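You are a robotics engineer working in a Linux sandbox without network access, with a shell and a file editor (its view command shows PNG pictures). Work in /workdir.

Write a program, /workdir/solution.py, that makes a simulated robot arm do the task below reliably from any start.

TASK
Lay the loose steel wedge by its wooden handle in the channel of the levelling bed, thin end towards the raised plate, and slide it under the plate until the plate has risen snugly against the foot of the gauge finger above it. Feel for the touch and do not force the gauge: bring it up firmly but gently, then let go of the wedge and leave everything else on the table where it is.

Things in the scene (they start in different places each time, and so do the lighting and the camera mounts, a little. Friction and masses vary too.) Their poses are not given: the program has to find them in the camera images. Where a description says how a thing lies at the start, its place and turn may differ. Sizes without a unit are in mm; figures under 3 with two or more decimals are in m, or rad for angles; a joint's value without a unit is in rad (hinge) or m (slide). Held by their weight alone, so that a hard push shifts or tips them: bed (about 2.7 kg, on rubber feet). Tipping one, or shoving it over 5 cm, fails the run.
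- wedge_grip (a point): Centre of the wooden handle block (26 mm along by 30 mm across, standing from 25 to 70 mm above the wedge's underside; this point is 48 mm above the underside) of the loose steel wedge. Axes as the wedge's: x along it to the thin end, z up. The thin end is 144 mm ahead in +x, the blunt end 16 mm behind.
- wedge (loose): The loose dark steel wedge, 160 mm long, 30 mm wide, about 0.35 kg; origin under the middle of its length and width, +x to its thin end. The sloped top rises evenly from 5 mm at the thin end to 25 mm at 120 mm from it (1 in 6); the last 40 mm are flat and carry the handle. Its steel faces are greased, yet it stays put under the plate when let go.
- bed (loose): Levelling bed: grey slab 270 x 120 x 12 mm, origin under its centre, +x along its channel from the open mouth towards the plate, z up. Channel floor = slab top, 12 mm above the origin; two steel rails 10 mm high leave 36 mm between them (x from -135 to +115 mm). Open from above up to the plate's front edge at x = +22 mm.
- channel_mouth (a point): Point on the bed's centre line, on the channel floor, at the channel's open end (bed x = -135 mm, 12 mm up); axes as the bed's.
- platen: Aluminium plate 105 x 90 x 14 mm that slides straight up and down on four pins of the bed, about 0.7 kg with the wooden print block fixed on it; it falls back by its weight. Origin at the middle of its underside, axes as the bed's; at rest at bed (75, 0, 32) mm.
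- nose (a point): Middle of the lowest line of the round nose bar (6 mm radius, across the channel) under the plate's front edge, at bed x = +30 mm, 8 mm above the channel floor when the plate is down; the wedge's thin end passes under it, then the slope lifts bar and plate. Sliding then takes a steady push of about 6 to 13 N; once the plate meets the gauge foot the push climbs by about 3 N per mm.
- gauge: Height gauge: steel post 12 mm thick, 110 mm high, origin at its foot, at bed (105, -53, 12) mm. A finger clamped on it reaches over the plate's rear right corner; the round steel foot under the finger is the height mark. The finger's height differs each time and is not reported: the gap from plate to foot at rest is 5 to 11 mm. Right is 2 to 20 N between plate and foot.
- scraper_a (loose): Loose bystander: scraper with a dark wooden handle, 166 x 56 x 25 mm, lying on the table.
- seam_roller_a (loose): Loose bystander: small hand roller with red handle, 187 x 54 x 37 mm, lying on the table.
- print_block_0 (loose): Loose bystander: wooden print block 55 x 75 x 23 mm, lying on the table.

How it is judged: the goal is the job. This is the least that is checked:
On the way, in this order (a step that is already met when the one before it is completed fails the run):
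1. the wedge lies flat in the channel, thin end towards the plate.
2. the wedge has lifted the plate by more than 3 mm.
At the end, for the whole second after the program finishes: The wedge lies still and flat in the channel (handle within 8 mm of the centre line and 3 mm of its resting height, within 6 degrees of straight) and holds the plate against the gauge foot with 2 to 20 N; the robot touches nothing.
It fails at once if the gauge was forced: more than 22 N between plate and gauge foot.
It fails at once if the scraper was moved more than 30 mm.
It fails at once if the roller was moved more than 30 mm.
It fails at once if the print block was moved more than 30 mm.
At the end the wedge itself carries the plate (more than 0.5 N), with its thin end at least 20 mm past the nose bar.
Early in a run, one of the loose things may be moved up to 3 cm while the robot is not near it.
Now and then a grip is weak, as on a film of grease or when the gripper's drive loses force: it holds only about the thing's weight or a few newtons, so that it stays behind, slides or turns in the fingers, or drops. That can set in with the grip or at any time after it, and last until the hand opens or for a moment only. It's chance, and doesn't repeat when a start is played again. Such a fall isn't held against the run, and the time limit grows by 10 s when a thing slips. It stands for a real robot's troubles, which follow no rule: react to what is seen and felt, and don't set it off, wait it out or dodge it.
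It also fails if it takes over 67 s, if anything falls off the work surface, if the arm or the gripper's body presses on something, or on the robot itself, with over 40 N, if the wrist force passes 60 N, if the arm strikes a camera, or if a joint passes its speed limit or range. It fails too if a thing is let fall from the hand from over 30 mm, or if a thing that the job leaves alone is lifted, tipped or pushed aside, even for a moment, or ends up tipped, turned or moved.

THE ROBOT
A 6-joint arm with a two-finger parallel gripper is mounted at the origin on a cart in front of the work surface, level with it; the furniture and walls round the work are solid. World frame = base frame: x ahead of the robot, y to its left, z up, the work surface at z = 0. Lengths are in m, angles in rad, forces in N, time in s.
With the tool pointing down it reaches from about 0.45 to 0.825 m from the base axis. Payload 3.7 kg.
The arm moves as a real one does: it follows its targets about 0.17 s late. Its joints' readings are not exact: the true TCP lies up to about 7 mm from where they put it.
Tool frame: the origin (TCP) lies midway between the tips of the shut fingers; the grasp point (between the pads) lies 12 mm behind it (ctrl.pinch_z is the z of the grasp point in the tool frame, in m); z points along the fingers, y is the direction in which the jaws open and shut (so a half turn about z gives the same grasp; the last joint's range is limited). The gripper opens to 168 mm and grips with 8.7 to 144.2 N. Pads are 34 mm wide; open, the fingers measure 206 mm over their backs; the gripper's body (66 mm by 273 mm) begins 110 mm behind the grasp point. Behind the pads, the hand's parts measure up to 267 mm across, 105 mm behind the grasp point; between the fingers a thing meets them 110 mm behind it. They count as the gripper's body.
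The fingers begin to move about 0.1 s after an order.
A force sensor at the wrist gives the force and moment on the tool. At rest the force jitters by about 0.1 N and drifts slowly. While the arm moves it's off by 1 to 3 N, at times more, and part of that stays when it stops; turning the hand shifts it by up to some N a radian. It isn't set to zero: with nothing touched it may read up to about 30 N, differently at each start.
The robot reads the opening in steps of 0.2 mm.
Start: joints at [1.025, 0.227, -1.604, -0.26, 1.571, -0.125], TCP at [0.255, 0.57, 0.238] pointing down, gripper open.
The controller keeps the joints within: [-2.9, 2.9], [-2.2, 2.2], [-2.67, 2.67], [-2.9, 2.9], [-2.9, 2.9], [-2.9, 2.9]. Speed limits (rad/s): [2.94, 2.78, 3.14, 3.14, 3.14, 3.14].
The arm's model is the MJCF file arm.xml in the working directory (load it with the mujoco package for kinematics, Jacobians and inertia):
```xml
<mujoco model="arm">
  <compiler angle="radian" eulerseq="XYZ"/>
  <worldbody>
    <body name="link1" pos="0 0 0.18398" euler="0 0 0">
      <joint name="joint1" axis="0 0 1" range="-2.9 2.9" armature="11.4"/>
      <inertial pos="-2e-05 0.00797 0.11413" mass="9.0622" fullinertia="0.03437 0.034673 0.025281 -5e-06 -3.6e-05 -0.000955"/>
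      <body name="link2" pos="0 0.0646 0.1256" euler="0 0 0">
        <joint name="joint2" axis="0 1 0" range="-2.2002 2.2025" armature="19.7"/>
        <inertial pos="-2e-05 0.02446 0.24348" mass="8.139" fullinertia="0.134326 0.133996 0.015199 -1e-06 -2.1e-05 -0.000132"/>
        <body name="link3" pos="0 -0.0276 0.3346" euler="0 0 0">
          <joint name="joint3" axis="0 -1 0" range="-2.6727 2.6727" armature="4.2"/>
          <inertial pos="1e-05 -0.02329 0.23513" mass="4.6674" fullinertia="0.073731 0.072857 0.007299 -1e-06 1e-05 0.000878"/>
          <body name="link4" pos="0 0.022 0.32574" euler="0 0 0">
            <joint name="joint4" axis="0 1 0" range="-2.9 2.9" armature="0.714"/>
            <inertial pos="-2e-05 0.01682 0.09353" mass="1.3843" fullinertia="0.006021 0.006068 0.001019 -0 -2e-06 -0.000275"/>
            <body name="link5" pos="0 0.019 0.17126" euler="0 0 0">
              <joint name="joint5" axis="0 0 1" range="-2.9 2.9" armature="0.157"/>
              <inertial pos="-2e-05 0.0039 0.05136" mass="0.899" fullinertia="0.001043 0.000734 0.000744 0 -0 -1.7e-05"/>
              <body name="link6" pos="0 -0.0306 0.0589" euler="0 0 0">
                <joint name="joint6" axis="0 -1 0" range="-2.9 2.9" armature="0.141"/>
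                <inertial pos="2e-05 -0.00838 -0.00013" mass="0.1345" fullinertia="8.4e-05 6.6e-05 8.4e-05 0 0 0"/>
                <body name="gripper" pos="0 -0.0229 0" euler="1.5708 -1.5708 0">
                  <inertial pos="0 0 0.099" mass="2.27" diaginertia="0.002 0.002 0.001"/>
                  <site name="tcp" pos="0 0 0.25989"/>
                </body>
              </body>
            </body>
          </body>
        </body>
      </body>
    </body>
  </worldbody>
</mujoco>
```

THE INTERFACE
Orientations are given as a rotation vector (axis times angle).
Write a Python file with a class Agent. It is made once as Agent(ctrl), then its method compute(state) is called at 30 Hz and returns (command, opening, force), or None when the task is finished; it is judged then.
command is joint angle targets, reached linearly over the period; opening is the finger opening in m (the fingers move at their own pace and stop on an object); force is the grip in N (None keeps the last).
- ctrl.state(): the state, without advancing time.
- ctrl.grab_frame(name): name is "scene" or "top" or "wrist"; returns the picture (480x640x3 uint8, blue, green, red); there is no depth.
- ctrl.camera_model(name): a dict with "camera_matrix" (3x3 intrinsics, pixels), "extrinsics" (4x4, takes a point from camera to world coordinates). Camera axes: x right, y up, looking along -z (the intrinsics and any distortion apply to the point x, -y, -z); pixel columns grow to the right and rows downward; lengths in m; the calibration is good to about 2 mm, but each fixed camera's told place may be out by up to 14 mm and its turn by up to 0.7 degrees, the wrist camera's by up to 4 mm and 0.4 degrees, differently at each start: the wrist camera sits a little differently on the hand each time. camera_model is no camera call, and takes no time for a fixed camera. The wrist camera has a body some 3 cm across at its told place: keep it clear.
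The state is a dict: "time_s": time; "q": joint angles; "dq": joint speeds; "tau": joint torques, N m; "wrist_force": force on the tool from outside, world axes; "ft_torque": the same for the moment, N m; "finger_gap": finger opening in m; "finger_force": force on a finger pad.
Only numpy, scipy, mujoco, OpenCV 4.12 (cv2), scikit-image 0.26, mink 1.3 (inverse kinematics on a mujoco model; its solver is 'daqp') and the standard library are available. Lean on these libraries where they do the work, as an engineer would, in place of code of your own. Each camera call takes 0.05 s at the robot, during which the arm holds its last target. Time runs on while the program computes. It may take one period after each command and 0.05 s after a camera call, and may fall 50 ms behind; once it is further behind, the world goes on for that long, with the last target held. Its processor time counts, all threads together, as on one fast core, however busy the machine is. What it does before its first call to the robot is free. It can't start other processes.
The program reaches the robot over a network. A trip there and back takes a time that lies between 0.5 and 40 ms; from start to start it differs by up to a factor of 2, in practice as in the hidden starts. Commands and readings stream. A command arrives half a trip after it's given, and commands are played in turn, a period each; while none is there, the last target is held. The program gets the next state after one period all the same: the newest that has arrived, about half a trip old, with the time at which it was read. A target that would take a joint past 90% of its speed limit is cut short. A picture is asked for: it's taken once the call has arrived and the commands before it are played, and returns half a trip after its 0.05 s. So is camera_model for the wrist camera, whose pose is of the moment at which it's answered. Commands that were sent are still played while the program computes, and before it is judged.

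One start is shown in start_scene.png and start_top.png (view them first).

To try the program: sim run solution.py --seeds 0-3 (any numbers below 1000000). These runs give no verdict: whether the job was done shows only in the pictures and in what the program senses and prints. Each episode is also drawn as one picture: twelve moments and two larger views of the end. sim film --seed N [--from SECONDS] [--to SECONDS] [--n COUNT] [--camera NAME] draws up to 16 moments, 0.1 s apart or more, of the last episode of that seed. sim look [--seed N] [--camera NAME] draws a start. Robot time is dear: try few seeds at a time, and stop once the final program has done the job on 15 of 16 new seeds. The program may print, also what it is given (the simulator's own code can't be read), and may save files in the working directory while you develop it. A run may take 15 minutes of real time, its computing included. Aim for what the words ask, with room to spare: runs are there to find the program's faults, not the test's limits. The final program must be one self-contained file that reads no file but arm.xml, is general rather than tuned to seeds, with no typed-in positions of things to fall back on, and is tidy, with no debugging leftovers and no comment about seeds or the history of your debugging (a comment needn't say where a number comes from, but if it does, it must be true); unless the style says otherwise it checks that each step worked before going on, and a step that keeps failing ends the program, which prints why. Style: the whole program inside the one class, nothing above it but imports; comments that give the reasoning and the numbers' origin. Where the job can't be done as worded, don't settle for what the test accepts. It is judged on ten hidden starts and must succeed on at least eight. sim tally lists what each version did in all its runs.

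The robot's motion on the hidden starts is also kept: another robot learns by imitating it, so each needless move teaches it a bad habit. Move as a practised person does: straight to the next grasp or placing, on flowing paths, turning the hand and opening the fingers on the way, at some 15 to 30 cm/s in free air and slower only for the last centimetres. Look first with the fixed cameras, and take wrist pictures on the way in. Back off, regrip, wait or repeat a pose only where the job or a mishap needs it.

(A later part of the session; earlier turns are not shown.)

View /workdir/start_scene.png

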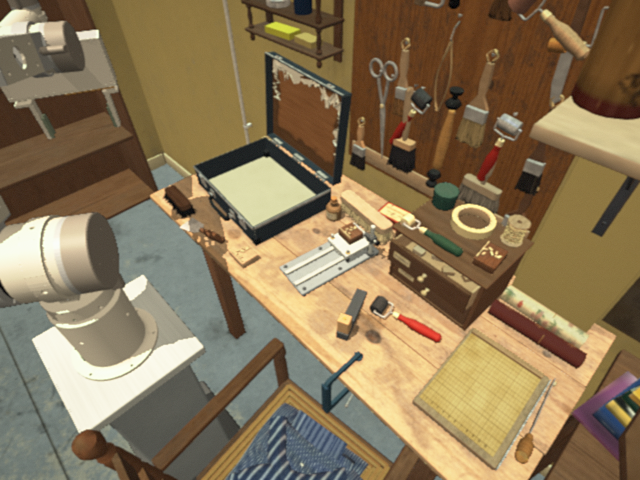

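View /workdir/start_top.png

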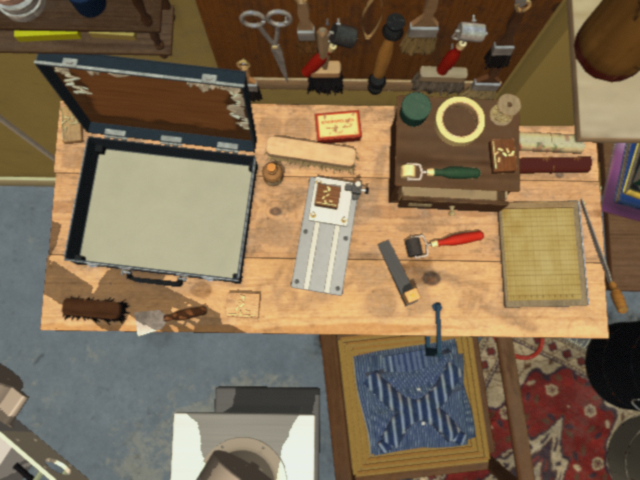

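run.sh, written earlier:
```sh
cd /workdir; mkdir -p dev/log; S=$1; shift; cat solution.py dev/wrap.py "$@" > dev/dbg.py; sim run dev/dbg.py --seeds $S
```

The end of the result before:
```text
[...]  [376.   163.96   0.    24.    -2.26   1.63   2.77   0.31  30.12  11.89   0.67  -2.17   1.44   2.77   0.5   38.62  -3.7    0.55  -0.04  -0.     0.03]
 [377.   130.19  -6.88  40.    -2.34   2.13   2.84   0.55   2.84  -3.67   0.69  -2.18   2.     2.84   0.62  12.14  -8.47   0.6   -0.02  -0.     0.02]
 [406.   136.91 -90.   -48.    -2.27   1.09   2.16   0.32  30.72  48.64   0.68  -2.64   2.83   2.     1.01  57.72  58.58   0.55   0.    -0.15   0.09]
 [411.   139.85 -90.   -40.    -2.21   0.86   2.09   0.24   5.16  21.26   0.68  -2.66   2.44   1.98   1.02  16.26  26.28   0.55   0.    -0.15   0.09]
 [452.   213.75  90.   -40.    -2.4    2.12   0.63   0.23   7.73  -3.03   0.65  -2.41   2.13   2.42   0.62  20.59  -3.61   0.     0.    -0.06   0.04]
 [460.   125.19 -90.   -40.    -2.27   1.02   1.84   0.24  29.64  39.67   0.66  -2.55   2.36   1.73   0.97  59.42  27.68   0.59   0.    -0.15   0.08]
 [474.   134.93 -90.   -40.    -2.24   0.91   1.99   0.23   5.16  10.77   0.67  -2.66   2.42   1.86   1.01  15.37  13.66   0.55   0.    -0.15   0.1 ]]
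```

```bash
cd /workdir; PYTHONPATH=dev:$PYTHONPATH python - <<'E'
from ed import *
between("    def carry_bow(self, end):","    def find_way_out(",'''    def plan_carry(self, end):
        """(Seconds, bow) of the least bowed stroke that keeps blade and gripper off the chest as they
        turn, and the arm from folding up while a leaning hand has its back to the base."""
        start = self.goal()

        def pose_at(share, bow):
            return start + share * (end - start) + 4 * share * (1 - share) * bow

        def margins(pose):
            """Each as a share of what is sought: 25 mm of room, 0.1 rad for the joints."""
            blade = self.apply(self.frame(pose) @ self.held, self.blade)
            return np.array([self.room(np.vstack([blade, self.finger_points(pose, self.width)])) / 0.025,
                             self.room(self.body_points(pose)) / 0.025, self.spare(pose) / 0.1])

        needed = np.minimum(margins(start), margins(end)).clip(max=1)
        # Back from the chest, out to the side on which the wedge lay, and with the turn made early.
        bows = [np.array([-back, np.copysign(out, start[1]), 0, early * (end - start)[3], 0, 0])
                for back in np.arange(0, 0.09, 0.02) for out in np.arange(0, 0.17, 0.04) for early in (0, 0.25)]
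        least, best = np.inf, None
        for bow in sorted(bows, key=lambda bow: np.hypot(*bow[:2]) + 0.1 * abs(bow[3])):
            lack = 0.0
            for share in (0.5, 0.3, 0.7, 0.4, 0.6, 0.2, 0.8, 0.1, 0.9):
                if (lack := max(lack, *(needed - margins(pose_at(share, bow))))) >= least:
                    break
            else:
                least, best = lack, bow
                if least < 0.1:
                    break
        path = [self.posture(pose_at(share, best)) for share in np.linspace(0, 1, 11)]
        cruise = 10 * abs(np.diff(path, axis=0)).max() / 2.0      # 2 rad/s: two thirds of the joints' speed limit
        return max(self.time_to(end, speed=0.25), 0.7 + cruise), best

''')
rep("self.move(over, self.time_to(over, speed=0.25), self.carry_bow(over))","self.move(over, *self.plan_carry(over))")
rep('''    def spare(self, pose):
        """How far the joints are from their limits at the pose; negative beyond them or out of reach."""
        bearing = self.bearing(pose)
        q = self.joints(pose, np.r_[bearing, self.q[1:5], bearing - pose[3]], rounds=7)
''','''    def posture(self, pose):
        """The joint angles for a pose that may be far from the present one."""
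        bearing = self.bearing(pose)
        return self.joints(pose, np.r_[bearing, self.q[1:5], bearing - pose[3]], rounds=7)

    def spare(self, pose):
        """How far the joints are from their limits at the pose; negative beyond them or out of reach."""
        q = self.posture(pose)
''')
between("    def move(self, pose, seconds","    def time_to(",'''    def move(self, pose, seconds, bow=0.0):
        """Start a smooth stroke to the pose, which half way is `bow` off the straight line.
        Strokes add up, so overlapping ones blend."""
        self.strokes.append(SimpleNamespace(way=pose - self.goal(), bow=bow, seconds=seconds, age=0.0, share=0.0))

    def goal(self):
        """Where the strokes under way will leave the hand."""
        return self.target + sum((1 - stroke.share) * (stroke.way - 4 * stroke.share * stroke.bow)
                                 for stroke in self.strokes)

''')
rep("self.target[:2] += 4 * (share * (1 - share)","self.target += 4 * (share * (1 - share)")
rep("self.move(hover, seconds, half_way * max(0.0, least / np.hypot(*half_way) - 1))","self.move(hover, seconds, np.r_[half_way, 0, 0, 0, 0] * max(0.0, least / np.hypot(*half_way) - 1))")
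rep("""                cost = sum(tilt + tilt ** 2 for tilt in tilts) / 2 + turns[turn]
""","""                cost = sum(tilt + tilt ** 2 for tilt in tilts) / 2 + turns[turn]
                cost += 5 * max(0.0, abs(lean) - 0.56)    # beyond that the arm is cramped in carrying
""")
save()
E
sed -i 's/bow=A.carry_bow(over);t=time.process_time()-t;A.move(over,A.time_to(over,.25),bow)/T,bow=A.plan_carry(over);t=time.process_time()-t;A.move(over,T,bow)/; s/\[\*bow,t\]/[*bow[[0,1,3]],T,t]/; s/\[np.nan\]\*19/[np.nan]*21/; s/|(o\[:,9\]<-3)|(o\[:,16\]<0)//' dev/mc.py; python dev/lint.py; python dev/mc.py solution 630 50
```

```text
undefined set() unused {'compute'} longest 119
gave up [[171.   127.9 ]
 [234.   127.95]
 [486.   127.1 ]
 [502.   132.36]]
i yaw turn lean | reach q3 q4 q6 speed body fing xmax | carry same | bow t
[  0.     0.06 -90.   -48.    -2.53   0.49   0.13   0.18   2.54  -9.15   0.52  -2.64   0.42   0.58   0.11   7.83 -14.22   0.    -0.08  -0.16  -0.7    1.09   0.01]
[629.   359.86  90.    40.    -1.79   2.13   2.84   0.55 144.27 220.55   0.77  -1.74   2.47   2.84   0.66 135.1   85.74   0.62  -0.    -0.    -0.     4.53   0.24]
[314.5  227.53  90.     0.    -2.21   0.95   1.62   0.22  38.65  85.11   0.6   -2.38   0.74   2.14   0.4   64.61  50.9    0.     0.     0.     0.     1.91   0.01]
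4 of 626 skew 19
[[188.   113.64 -90.   -48.    -2.35   1.45   1.65   0.35  23.95   7.06   0.66  -2.64   2.41   1.45   0.54  53.63  -5.26   0.55  -0.    -0.16  -0.48   3.81   0.1 ]
 [327.   222.03  90.   -32.    -2.4    1.91   0.46   0.21   2.54  -6.16   0.64  -2.47   1.87   2.2    0.48  15.77 -13.51   0.    -0.    -0.     0.     2.58   0.01]
 [377.   130.19  -6.88  40.    -2.34   2.13   2.84   0.55   2.84  -3.67   0.69  -2.18   2.     2.84   0.62  12.14  -8.47   0.6   -0.02  -0.    -0.     2.76   0.02]
 [566.   124.82 -90.   -48.    -2.29   1.18   1.96   0.33  24.18  21.81   0.67  -2.64   2.47   1.79   0.62  53.92  14.6    0.54  -0.    -0.16  -0.53   4.53   0.12]]
```

```bash
cd /workdir; PYTHONPATH=dev:$PYTHONPATH python - <<'E'
from ed import *
between("        # A straight line may pass nearer the base","        seconds = self.time_to(hover)",'''        # A straight line may pass nearer the base than the arm's 0.45 m: bow it outwards, and by
        # as much again as a lean brings the wrist, 0.27 m up the hand, inwards.
        half_way = self.frame((self.goal() + hover) / 2)[:2]
        radius = np.hypot(*half_way[:, 3])
        outwards = half_way[:, 3] / radius
        least = min(0.47 - 0.27 * min(0.0, half_way[:, 2] @ outwards), *np.hypot(*np.c_[hover, self.goal()][:2]))
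''')
rep("np.r_[half_way, 0, 0, 0, 0] * max(0.0, least / np.hypot(*half_way) - 1))","np.r_[outwards, 0, 0, 0, 0] * max(0.0, least - radius))")
save()
E
python dev/lint.py; python dev/mc.py solution 630 50; bash dev/run.sh 19,311; sim tally | tail -2
```

```text
undefined set() unused {'compute'} longest 119
gave up [[171.   127.9 ]
 [234.   127.95]
 [486.   127.1 ]
 [502.   132.36]]
i yaw turn lean | reach q3 q4 q6 speed body fing xmax | carry same | bow t
[  0.     0.06 -90.   -48.    -2.53   0.48   0.13   0.18   2.54  -9.15   0.52  -2.64   0.42   0.58   0.11   7.83 -14.22   0.    -0.08  -0.16  -0.7    1.09   0.01]
[629.   359.86  90.    40.    -1.86   2.13   2.84   0.63 144.27 220.55   0.67  -1.74   2.47   2.84   0.66 135.1   85.74   0.62  -0.    -0.    -0.     4.53   0.25]
[314.5  227.53  90.     0.    -2.23   0.95   1.61   0.22  38.65  85.63   0.6   -2.38   0.74   2.14   0.4   64.61  50.9    0.     0.     0.     0.     1.91   0.01]
4 of 626 skew 19
[[188.   113.64 -90.   -48.    -2.45   1.42   1.65   0.32  23.95   7.06   0.63  -2.64   2.41   1.45   0.54  53.63  -5.26   0.55  -0.    -0.16  -0.48   3.81   0.11]
 [327.   222.03  90.   -32.    -2.43   1.91   0.45   0.21   2.54  -6.16   0.64  -2.47   1.87   2.2    0.48  15.77 -13.51   0.    -0.    -0.     0.     2.58   0.01]
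 [377.   130.19  -6.88  40.    -2.52   2.13   2.84   0.63   2.84  -3.67   0.61  -2.18   2.     2.84   0.62  12.14  -8.47   0.6   -0.02  -0.    -0.     2.76   0.02]
 [566.   124.82 -90.   -48.    -2.41   1.15   1.96   0.29  24.18  32.04   0.63  -2.64   2.47   1.79   0.62  53.92  14.6    0.54  -0.    -0.16  -0.53   4.53   0.11]]
undefined set() unused {'compute'} longest 119
seed 19: ran (20.7 s, 0.47 s of it while the program computed)
  peaks (forces smoothed over 0.04 s; joint_speed as a share of its limit): {'wrist_N': 20.14, 'joint_speed': 0.57}
  printed:
      grasp [-90. -16.] 0.071 room 0.013 [ 0.533 -0.416 -0.     8.552] [0. 0.] [ 0.644 -0.309  0.   ]
    0.00 reach 
      fit wedge 0.09 [ 576.  -475.1   -0.3] [499.7   0.    0. ]
      fit wedge 0.80 [ 515.3 -430.7   -5.2] [488.9   0.    0. ]
      grasp [-90. -16.] 0.071 room 0.014 [ 0.515 -0.431 -0.005  8.534] [0. 0.] [ 0.627 -0.324 -0.005]
      fit wedge 0.68 [ 515.1 -430.7   -5.8] [488.9   0.    0. ]
    6.52 grasp 
      fit wedge 0.88 [ 510.6 -426.5  -12. ] [488.6   0.    0. ]
    6.95 lift [0. 0.]
    7.48 carry 
      fit bed 0.63 [ 512.7 -181.1   -8.4] [-12.6   0.    0. ]
      fit bed 0.83 [ 511.6 -181.6   -5.6] [-11.9   0.    0. ]
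    10.46 lay 
    13.56 slide 
    The plate bears on the gauge with about 11 N (the push climbed from 4.2 to 10.6 N).
    18.39 finish 
      fit wedge 0.74 [ 451.5 -171.     3.5] [-12.9   0.3  -0.2]
    19.32  
    log 2239253346
seed 311: ran (20.47 s, 0.47 s of it while the program computed)
  peaks (forces smoothed over 0.04 s; joint_speed as a share of its limit): {'wrist_N': 19.96, 'joint_speed': 0.53}
  printed:
      grasp [-90. -32.] 0.055 room 0.029 [ 0.559 -0.401 -0.     8.206] [0. 0.] [ 0.647 -0.316  0.   ]
    0.00 reach 
      fit wedge 0.92 [ 542.9 -409.2   -9.1] [469.3   0.    0. ]
      grasp [-90.  -8.] 0.071 room 0.013 [ 0.543 -0.409 -0.009  8.192] [0. 0.] [ 0.631 -0.324 -0.009]
      fit wedge 0.72 [ 540.1 -410.3   -7.5] [468.9   0.    0. ]
    6.79 grasp 
      fit wedge 0.89 [ 539.7 -410.1   -8.1] [469.   0.   0.]
    7.22 lift [0. 0.]
    7.77 carry 
      fit bed 0.63 [ 520.6 -169.6  -10.4] [4.4 0.  0. ]
      fit bed 0.75 [ 520.1 -170.6   -9.5] [4.2 0.  0. ]
    10.18 lay 
    12.06 slide 
    The plate bears on the gauge with about 11 N (the push climbed from 4.5 to 11.7 N).
    18.16 finish 
      fit wedge 0.82 [ 474.9 -175.7   -1.2] [ 3.6  0.3 -0.2]
    19.09  
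    log 2239250200
seed 19 drawn, picture: /workdir/pics/film_82_19.png
seed 311 drawn, picture: /workdir/pics/film_82_311.png
2 run
version 22, dev/dbg.py: 2 runs, on seeds 19,311; peak wrist force 20 N, highest fall 0 mm, largest shift of a thing to be left alone 0 mm
The program as it stands hasn't run.
```

```bash
cd /workdir; cat > dev/lean.py <<'E'

_B2 = Agent
class Agent(_B2):
    def choose_grasp(s): return s.frame([0,0,.055,-np.pi/2,np.radians(-48),0])
    def plan_carry(s,e):
        r=super().plan_carry(e);print(r);return r
E
bash dev/run.sh 311 dev/lean.py; sim tally | tail -2
```

```text
undefined set() unused {'compute'} longest 119
seed 311: ran (22.01 s, 0.41 s of it while the program computed)
  peaks (forces smoothed over 0.04 s; joint_speed as a share of its limit): {'wrist_N': 18.15, 'joint_speed': 0.49}
  printed:
    0.00 reach 
      fit wedge 0.69 [ 543.3 -409.    -4.2] [469.6   0.    0. ]
      fit wedge 0.68 [ 543.5 -408.9   -4.5] [469.6   0.    0. ]
    6.58 grasp 
      fit wedge 0.83 [ 541.5 -409.    -5.1] [468.9   0.    0. ]
    7.01 lift [0. 0.]
    (np.float64(3.5141273271421474), array([-0.        , -0.16      ,  0.        , -0.45208989,  0.        ,
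            0.        ]))
    7.55 carry 
      fit bed 0.79 [ 521.1 -174.4   -6.4] [5. 0. 0.]
      fit bed 0.79 [ 521.8 -173.6   -6.2] [4.8 0.  0. ]
    11.95 lay 
    13.72 slide 
    The plate bears on the gauge with about 11 N (the push climbed from 4.8 to 11.9 N).
    19.69 finish 
      fit wedge 0.93 [ 476.  -183.6    2. ] [ 6.   0.1 -0.7]
    20.62  
    log 2239666916
seed 311 drawn, picture: /workdir/pics/film_83_311.png
1 run
version 23, dev/dbg.py: 1 runs, on seeds 311; peak wrist force 18 N, highest fall 0 mm, largest shift of a thing to be left alone 0 mm
The program as it stands hasn't run.
```

```bash
cd /workdir; sed -n '/def reach/,/def grasp/p' solution.py | head -24; sim run solution.py --seeds 400-403 | grep -v drawn; sim tally | tail -1; python dev/ends.py 400 401 402 403
```

View /workdir/dev/e.png

```text
    def reach(self):
        """Swing over to the wedge and come down round its handle, correcting the aim on the way."""
        hold = self.choose_grasp()
        hover = self.hand_on_wedge(hold, back=0.12)
        # A straight line may pass nearer the base than the arm's 0.45 m: bow it outwards, and by
        # as much again as a lean brings the wrist, 0.27 m up the hand, inwards.
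        half_way = self.frame((self.goal() + hover) / 2)[:2]
        radius = np.hypot(*half_way[:, 3])
        outwards = half_way[:, 3] / radius
        least = min(0.47 - 0.27 * min(0.0, half_way[:, 2] @ outwards), *np.hypot(*np.c_[hover, self.goal()][:2]))
        seconds = self.time_to(hover)
        turned = np.r_[self.goal()[:3], hover[3:]]
        self.move(turned, max(self.time_to(turned), seconds - 0.5))    # done early: turning blurs the pictures
        self.move(hover, seconds, np.r_[outwards, 0, 0, 0, 0] * max(0.0, least - radius))
        yield from self.play(leaving=0.6)
        self.move(self.hand_on_wedge(hold, back=0.095), 0.9)
        yield from self.await_sight(self.apply(self.frame(self.wedge), self.blade))
        yield from self.insist(self.see_wedge, 0.07, range(-24, 25, 6))
        yield from self.wait(2 * self.DT)     # spreads the computing, so that the arm keeps moving
        if self.spotted:
            self.correct_survey(hold)
        hold = self.choose_grasp()
        hover = self.hand_on_wedge(hold, back=0.095)
        self.move(hover, self.time_to(hover))
seed 400: ran (18.27 s, 0.28 s of it while the program computed)
  peaks (forces smoothed over 0.04 s; joint_speed as a share of its limit): {'wrist_N': 21.75, 'joint_speed': 0.53}
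  printed:
    The plate bears on the gauge with about 11 N (the push climbed from 4.8 to 12.2 N).
seed 401: ran (18.92 s, 0.33 s of it while the program computed)
  peaks (forces smoothed over 0.04 s; joint_speed as a share of its limit): {'wrist_N': 20.19, 'joint_speed': 0.56}
  printed:
    The plate bears on the gauge with about 11 N (the push climbed from 4.2 to 10.8 N).
seed 402: ran (20.28 s, 0.33 s of it while the program computed)
  peaks (forces smoothed over 0.04 s; joint_speed as a share of its limit): {'wrist_N': 23.66, 'joint_speed': 0.41}
  printed:
    The plate bears on the gauge with about 11 N (the push climbed from 5.1 to 13.0 N).
seed 403: ran (19.66 s, 0.35 s of it while the program computed)
  peaks (forces smoothed over 0.04 s; joint_speed as a share of its limit): {'wrist_N': 23.37, 'joint_speed': 0.24}
  printed:
    The plate bears on the gauge with about 11 N (the push climbed from 5.4 to 13.8 N).
4 run
version 24, solution.py as it stands: 4 runs, on seeds 400-403; peak wrist force 24 N, highest fall 0 mm, largest shift of a thing to be left alone 6 mm
```

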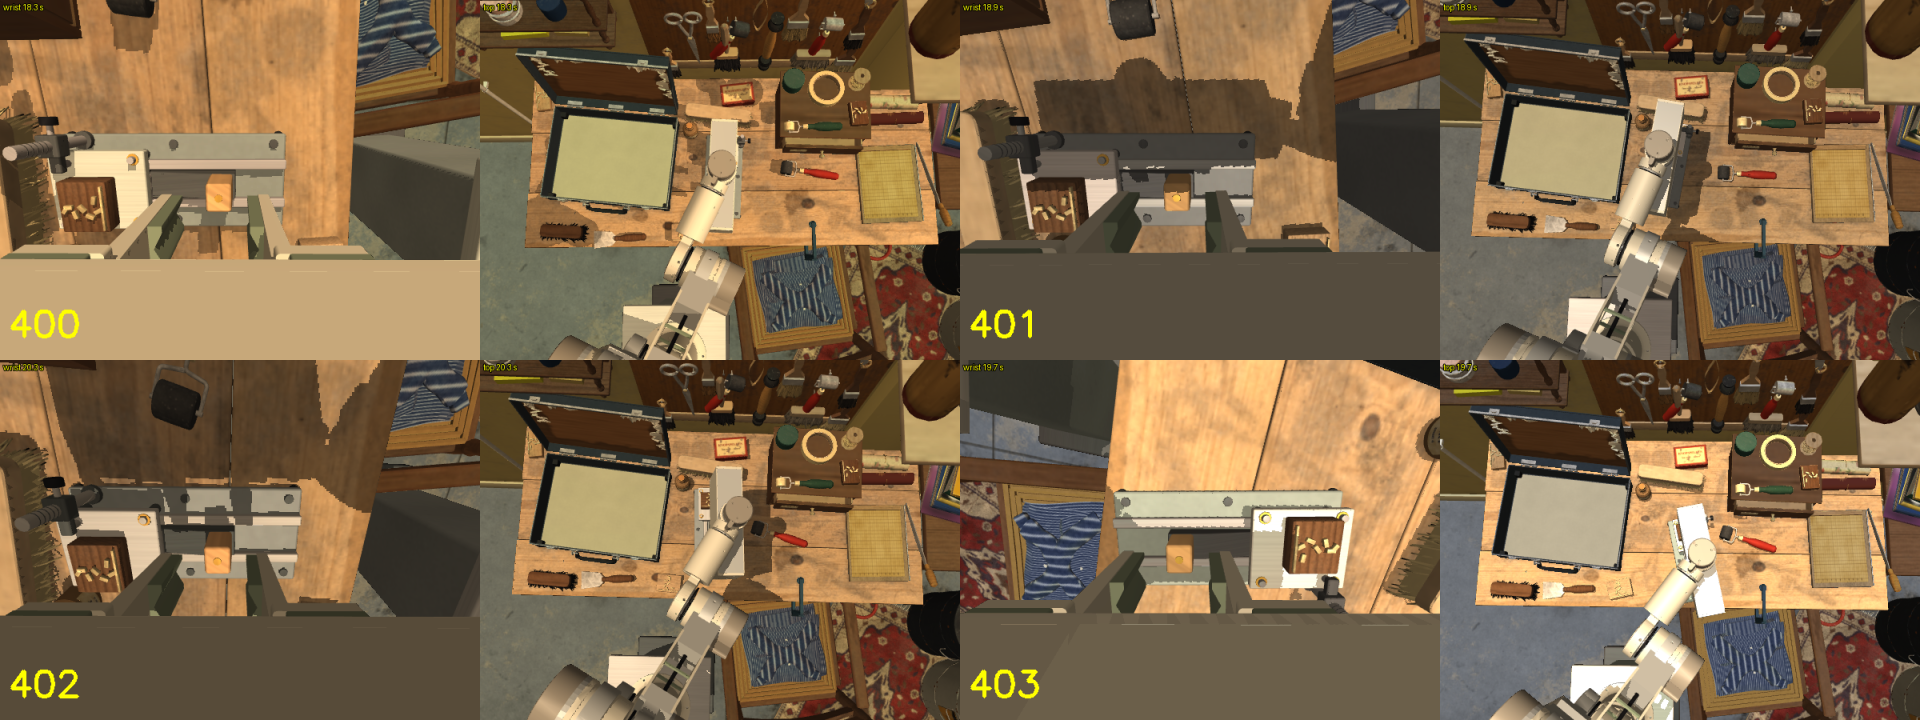

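```bash
cd /workdir; for s in 400 401 402 403; do cp $(sim film --seed $s --from 6.2 --to 8.3 --n 8 --camera wrist | cut -d' ' -f2) dev/w$s.png; done; python -c "
import cv2,numpy as np
I=[cv2.imread(f'dev/w{s}.png') for s in range(400,404)];print(I[0].shape);I=[cv2.resize(i,None,fx=960/i.shape[1],fy=960/i.shape[1],interpolation=cv2.INTER_AREA) for i in I]
cv2.imwrite('dev/e.png',np.vstack([np.hstack(I[:2]),np.hstack(I[2:])]))"
```

View /workdir/dev/e.png

```text
(900, 1200, 3)
```

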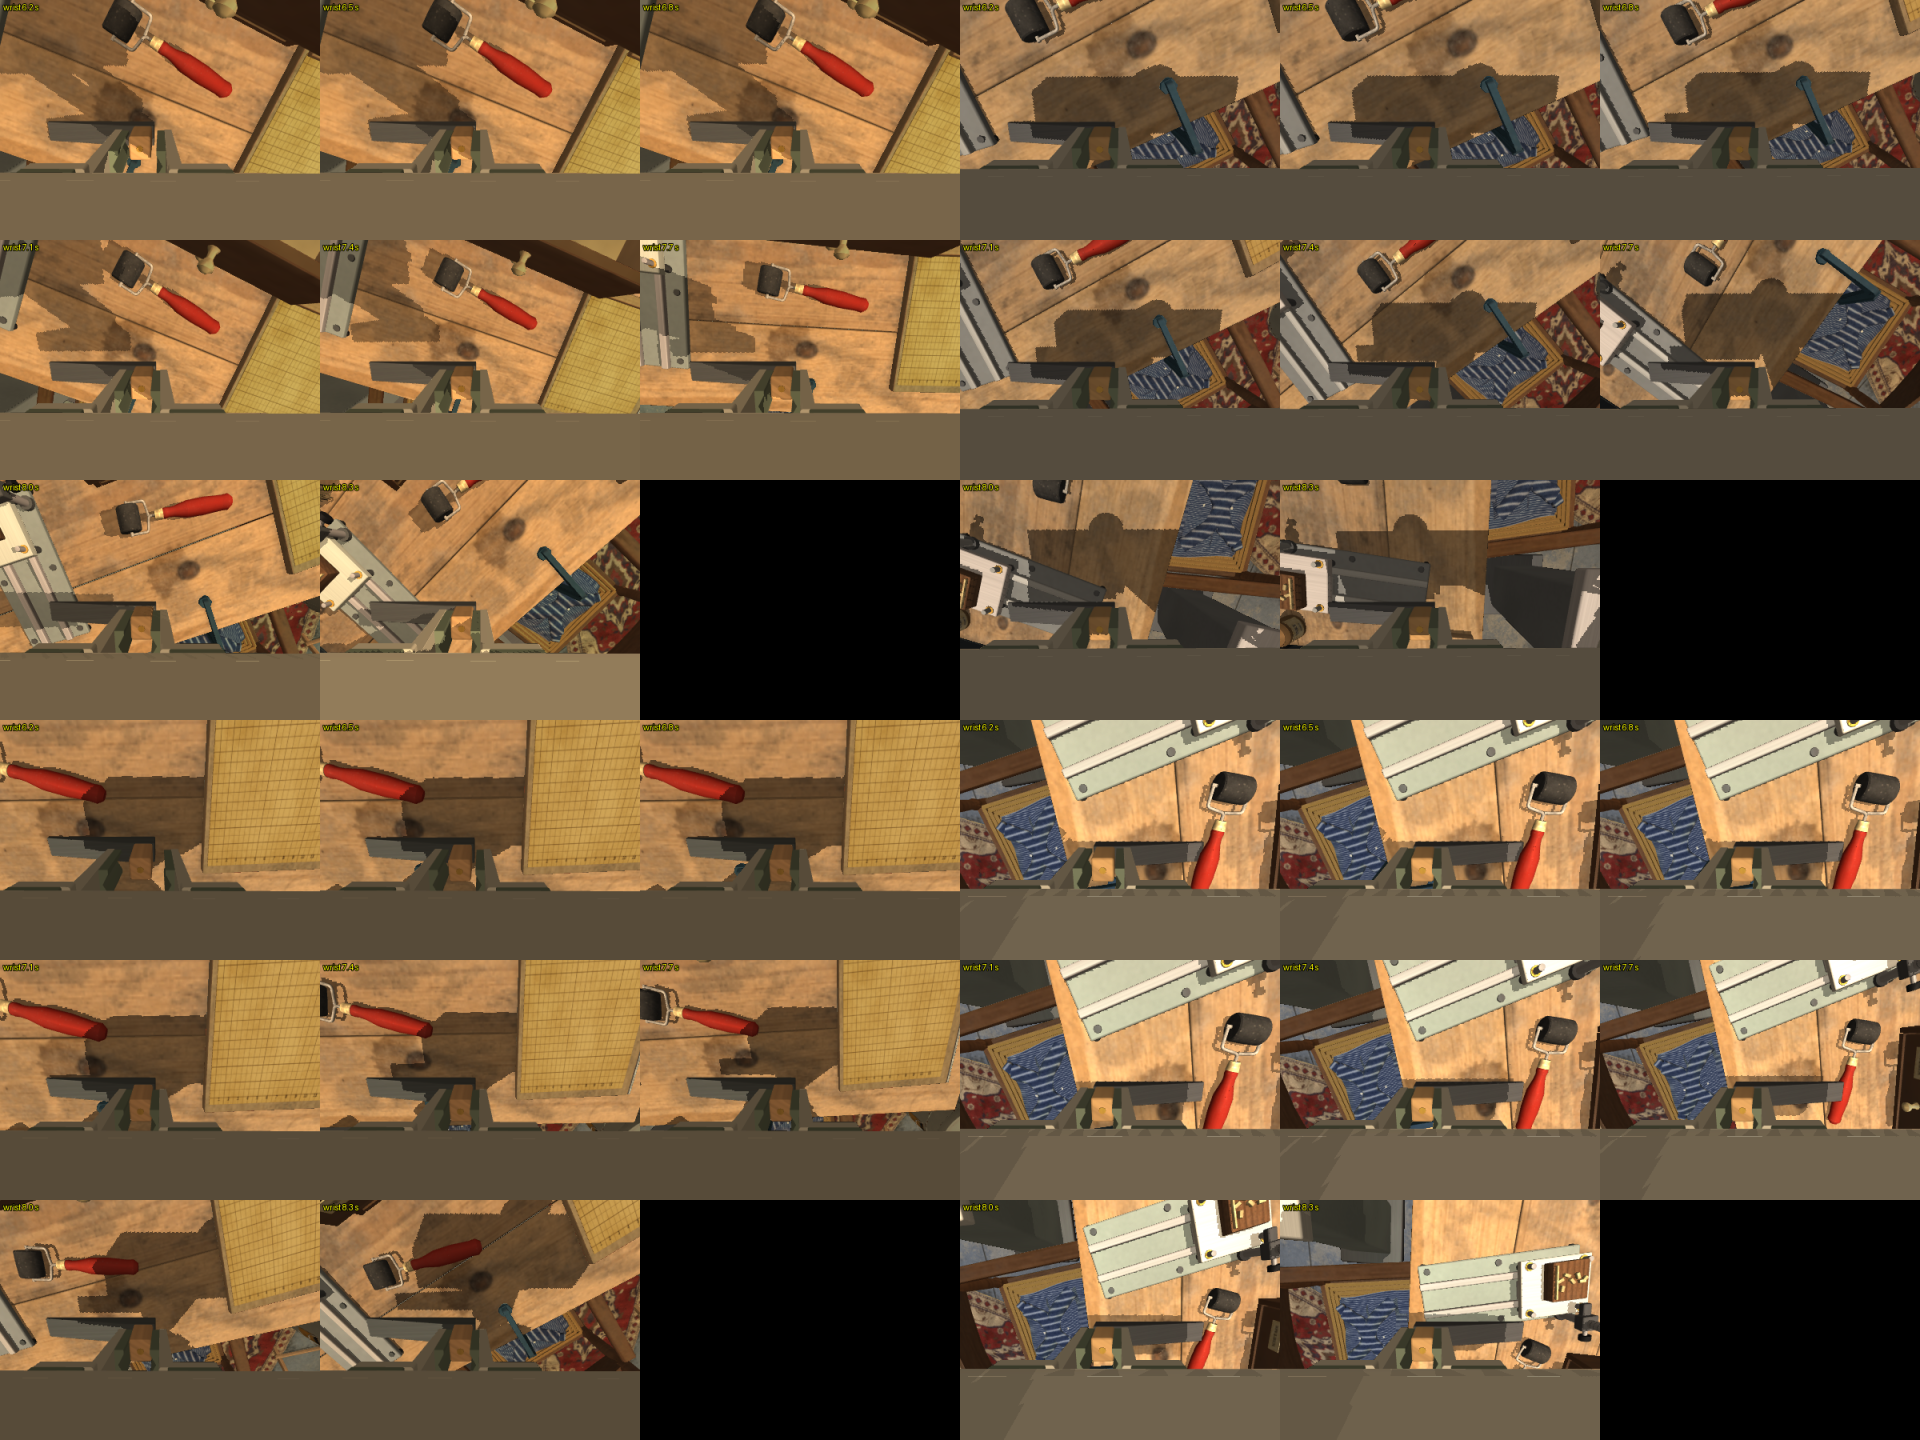

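```bash
cd /workdir; sim run solution.py --seeds 404-407 | grep -v drawn; sim tally | tail -1; python dev/ends.py 404 405 406 407
```

View /workdir/dev/e.png

```text
seed 404: ran (19.2 s, 0.33 s of it while the program computed)
  peaks (forces smoothed over 0.04 s; joint_speed as a share of its limit): {'wrist_N': 22.63, 'joint_speed': 0.38}
  printed:
    The plate bears on the gauge with about 11 N (the push climbed from 5.0 to 12.4 N).
seed 405: ran (19.13 s, 0.45 s of it while the program computed)
  peaks (forces smoothed over 0.04 s; joint_speed as a share of its limit): {'wrist_N': 20.68, 'joint_speed': 0.44}
  printed:
    The plate bears on the gauge with about 11 N (the push climbed from 4.2 to 11.1 N).
seed 406: ran (18.39 s, 0.31 s of it while the program computed)
  peaks (forces smoothed over 0.04 s; joint_speed as a share of its limit): {'wrist_N': 21.7, 'joint_speed': 0.24}
  printed:
    The plate bears on the gauge with about 11 N (the push climbed from 4.4 to 11.3 N).
seed 407: ran (17.53 s, 0.31 s of it while the program computed)
  peaks (forces smoothed over 0.04 s; joint_speed as a share of its limit): {'wrist_N': 20.21, 'joint_speed': 0.25}
  printed:
    The plate bears on the gauge with about 11 N (the push climbed from 4.4 to 11.4 N).
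4 run
version 24, solution.py as it stands: 8 runs, on seeds 400-407; peak wrist force 24 N, highest fall 0 mm, largest shift of a thing to be left alone 6 mm
```

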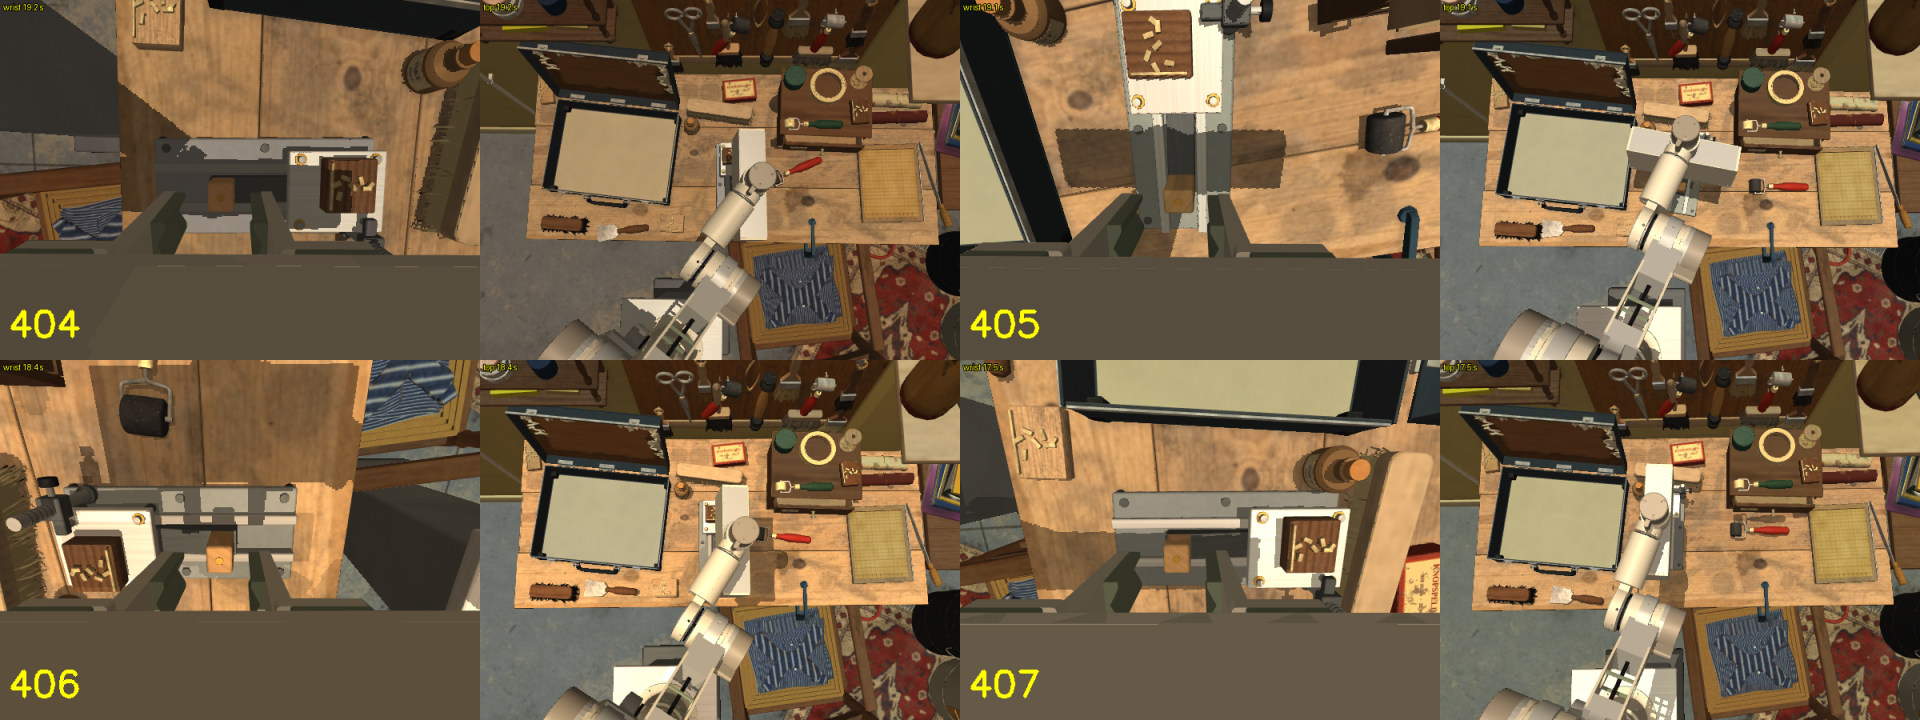

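```bash
cd /workdir; sim run solution.py --seeds 408-411 | grep -v drawn; sim tally | tail -1; python dev/ends.py 408 409 410 411
```

View /workdir/dev/e.png

```text
seed 408: ran (18.96 s, 0.28 s of it while the program computed)
  peaks (forces smoothed over 0.04 s; joint_speed as a share of its limit): {'wrist_N': 22.54, 'joint_speed': 0.46}
  printed:
    The plate bears on the gauge with about 11 N (the push climbed from 4.5 to 11.9 N).
seed 409: ran (20.54 s, 0.53 s of it while the program computed)
  peaks (forces smoothed over 0.04 s; joint_speed as a share of its limit): {'wrist_N': 20.36, 'joint_speed': 0.53}
  printed:
    The plate bears on the gauge with about 11 N (the push climbed from 4.5 to 11.2 N).
seed 410: ran (21.77 s, 0.3 s of it while the program computed)
  peaks (forces smoothed over 0.04 s; joint_speed as a share of its limit): {'wrist_N': 24.14, 'joint_speed': 0.58}
  printed:
    The plate bears on the gauge with about 11 N (the push climbed from 5.5 to 14.1 N).
seed 411: ran (20.48 s, 0.34 s of it while the program computed)
  peaks (forces smoothed over 0.04 s; joint_speed as a share of its limit): {'wrist_N': 22.49, 'joint_speed': 0.47}
  printed:
    The plate bears on the gauge with about 11 N (the push climbed from 4.7 to 11.7 N).
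4 run
version 24, solution.py as it stands: 12 runs, on seeds 400-411; peak wrist force 24 N, highest fall 0 mm, largest shift of a thing to be left alone 6 mm
```

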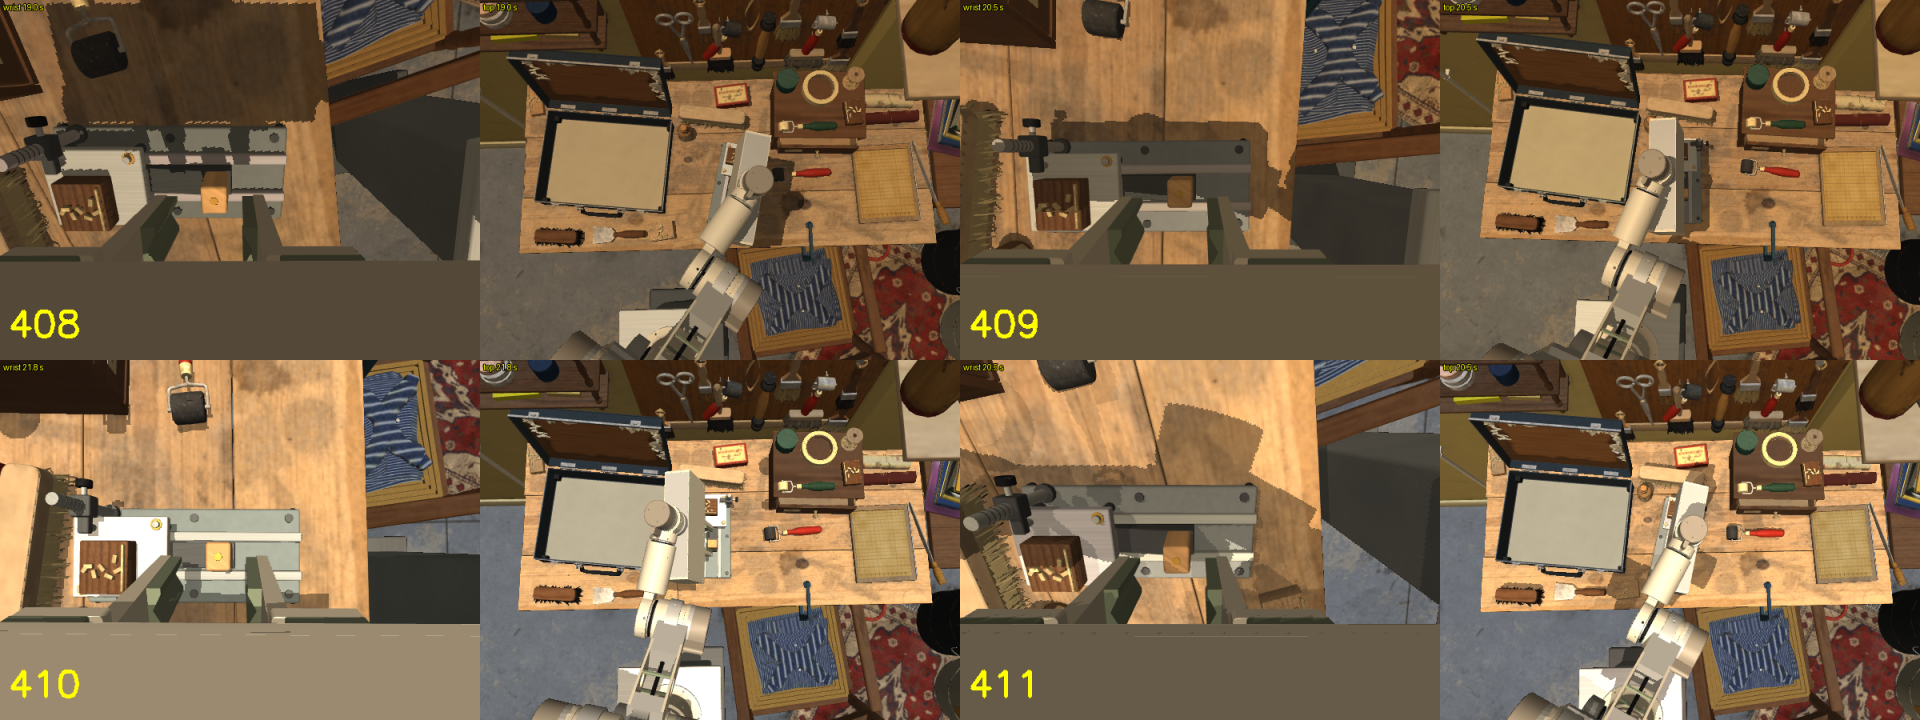

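```bash
cd /workdir; sim run solution.py --seeds 412-415 | grep -v drawn; sim tally | tail -13; python dev/ends.py 412 413 414 415; python dev/lint.py; grep -niE 'seed|debug|open\(' solution.py; wc -l solution.py
```

View /workdir/dev/e.png

```text
seed 412: ran (19.84 s, 0.33 s of it while the program computed)
  peaks (forces smoothed over 0.04 s; joint_speed as a share of its limit): {'wrist_N': 19.76, 'joint_speed': 0.4}
  printed:
    The plate bears on the gauge with about 11 N (the push climbed from 4.3 to 10.8 N).
seed 413: ran (19.86 s, 0.28 s of it while the program computed)
  peaks (forces smoothed over 0.04 s; joint_speed as a share of its limit): {'wrist_N': 19.34, 'joint_speed': 0.49}
  printed:
    The plate bears on the gauge with about 11 N (the push climbed from 4.1 to 10.4 N).
seed 414: ran (20.09 s, 0.33 s of it while the program computed)
  peaks (forces smoothed over 0.04 s; joint_speed as a share of its limit): {'wrist_N': 12.27, 'joint_speed': 0.44}
  printed:
    The plate bears on the gauge with about 8 N (the push climbed from 4.4 to 9.4 N).
seed 415: ran (19.24 s, 0.29 s of it while the program computed)
  peaks (forces smoothed over 0.04 s; joint_speed as a share of its limit): {'wrist_N': 20.46, 'joint_speed': 0.48}
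  printed:
    The plate bears on the gauge with about 11 N (the push climbed from 4.5 to 11.5 N).
4 run
versions 1-12: 38 runs
version 13, solution.py: 12 runs, on seeds 100-111; peak wrist force 28 N, highest fall 0 mm, largest shift of a thing to be left alone 1 mm
version 14, dev/dbg.py: 1 runs, on seeds 108; peak wrist force 7 N, highest fall 0 mm, largest shift of a thing to be left alone 0 mm
version 15, dev/dbg.py: 1 runs, on seeds 108; peak wrist force 7 N, highest fall 0 mm, largest shift of a thing to be left alone 0 mm
version 16, dev/dbg.py: 1 runs, on seeds 108; peak wrist force 29 N, highest fall 0 mm, largest shift of a thing to be left alone 0 mm
version 17, solution.py: 9 runs, on seeds 108,200-207; peak wrist force 64 N, highest fall 0 mm, largest shift of a thing to be left alone 0 mm
version 18, dev/dbg.py: 1 runs, on seeds 207; peak wrist force 46 N, highest fall 0 mm, largest shift of a thing to be left alone 0 mm
version 19, dev/dbg.py: 3 runs, on seeds 11,28,207; peak wrist force 20 N, highest fall 0 mm, largest shift of a thing to be left alone 44 mm
version 20, dev/dbg.py: 2 runs, on seeds 11,207; peak wrist force 22 N, highest fall 0 mm, largest shift of a thing to be left alone 0 mm
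version 21, solution.py: 12 runs, on seeds 300-311; peak wrist force 29 N, highest fall 0 mm, largest shift of a thing to be left alone 1 mm
version 22, dev/dbg.py: 2 runs, on seeds 19,311; peak wrist force 20 N, highest fall 0 mm, largest shift of a thing to be left alone 0 mm
version 23, dev/dbg.py: 1 runs, on seeds 311; peak wrist force 18 N, highest fall 0 mm, largest shift of a thing to be left alone 0 mm
version 24, solution.py as it stands: 16 runs, on seeds 400-415; peak wrist force 24 N, highest fall 0 mm, largest shift of a thing to be left alone 6 mm
undefined set() unused {'compute'} longest 119
1067 solution.py
```

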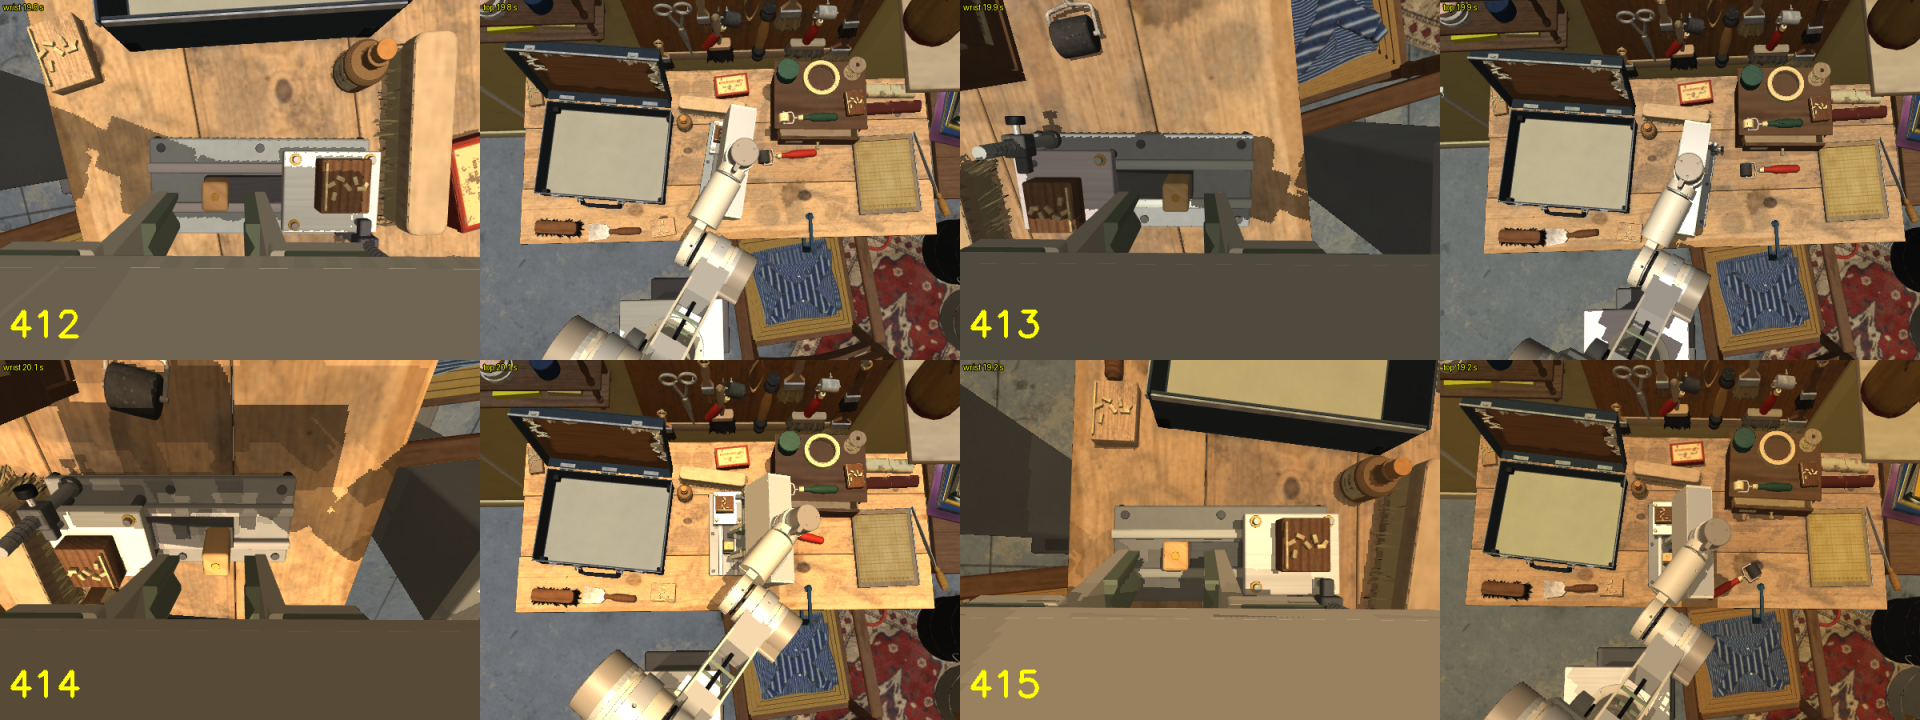

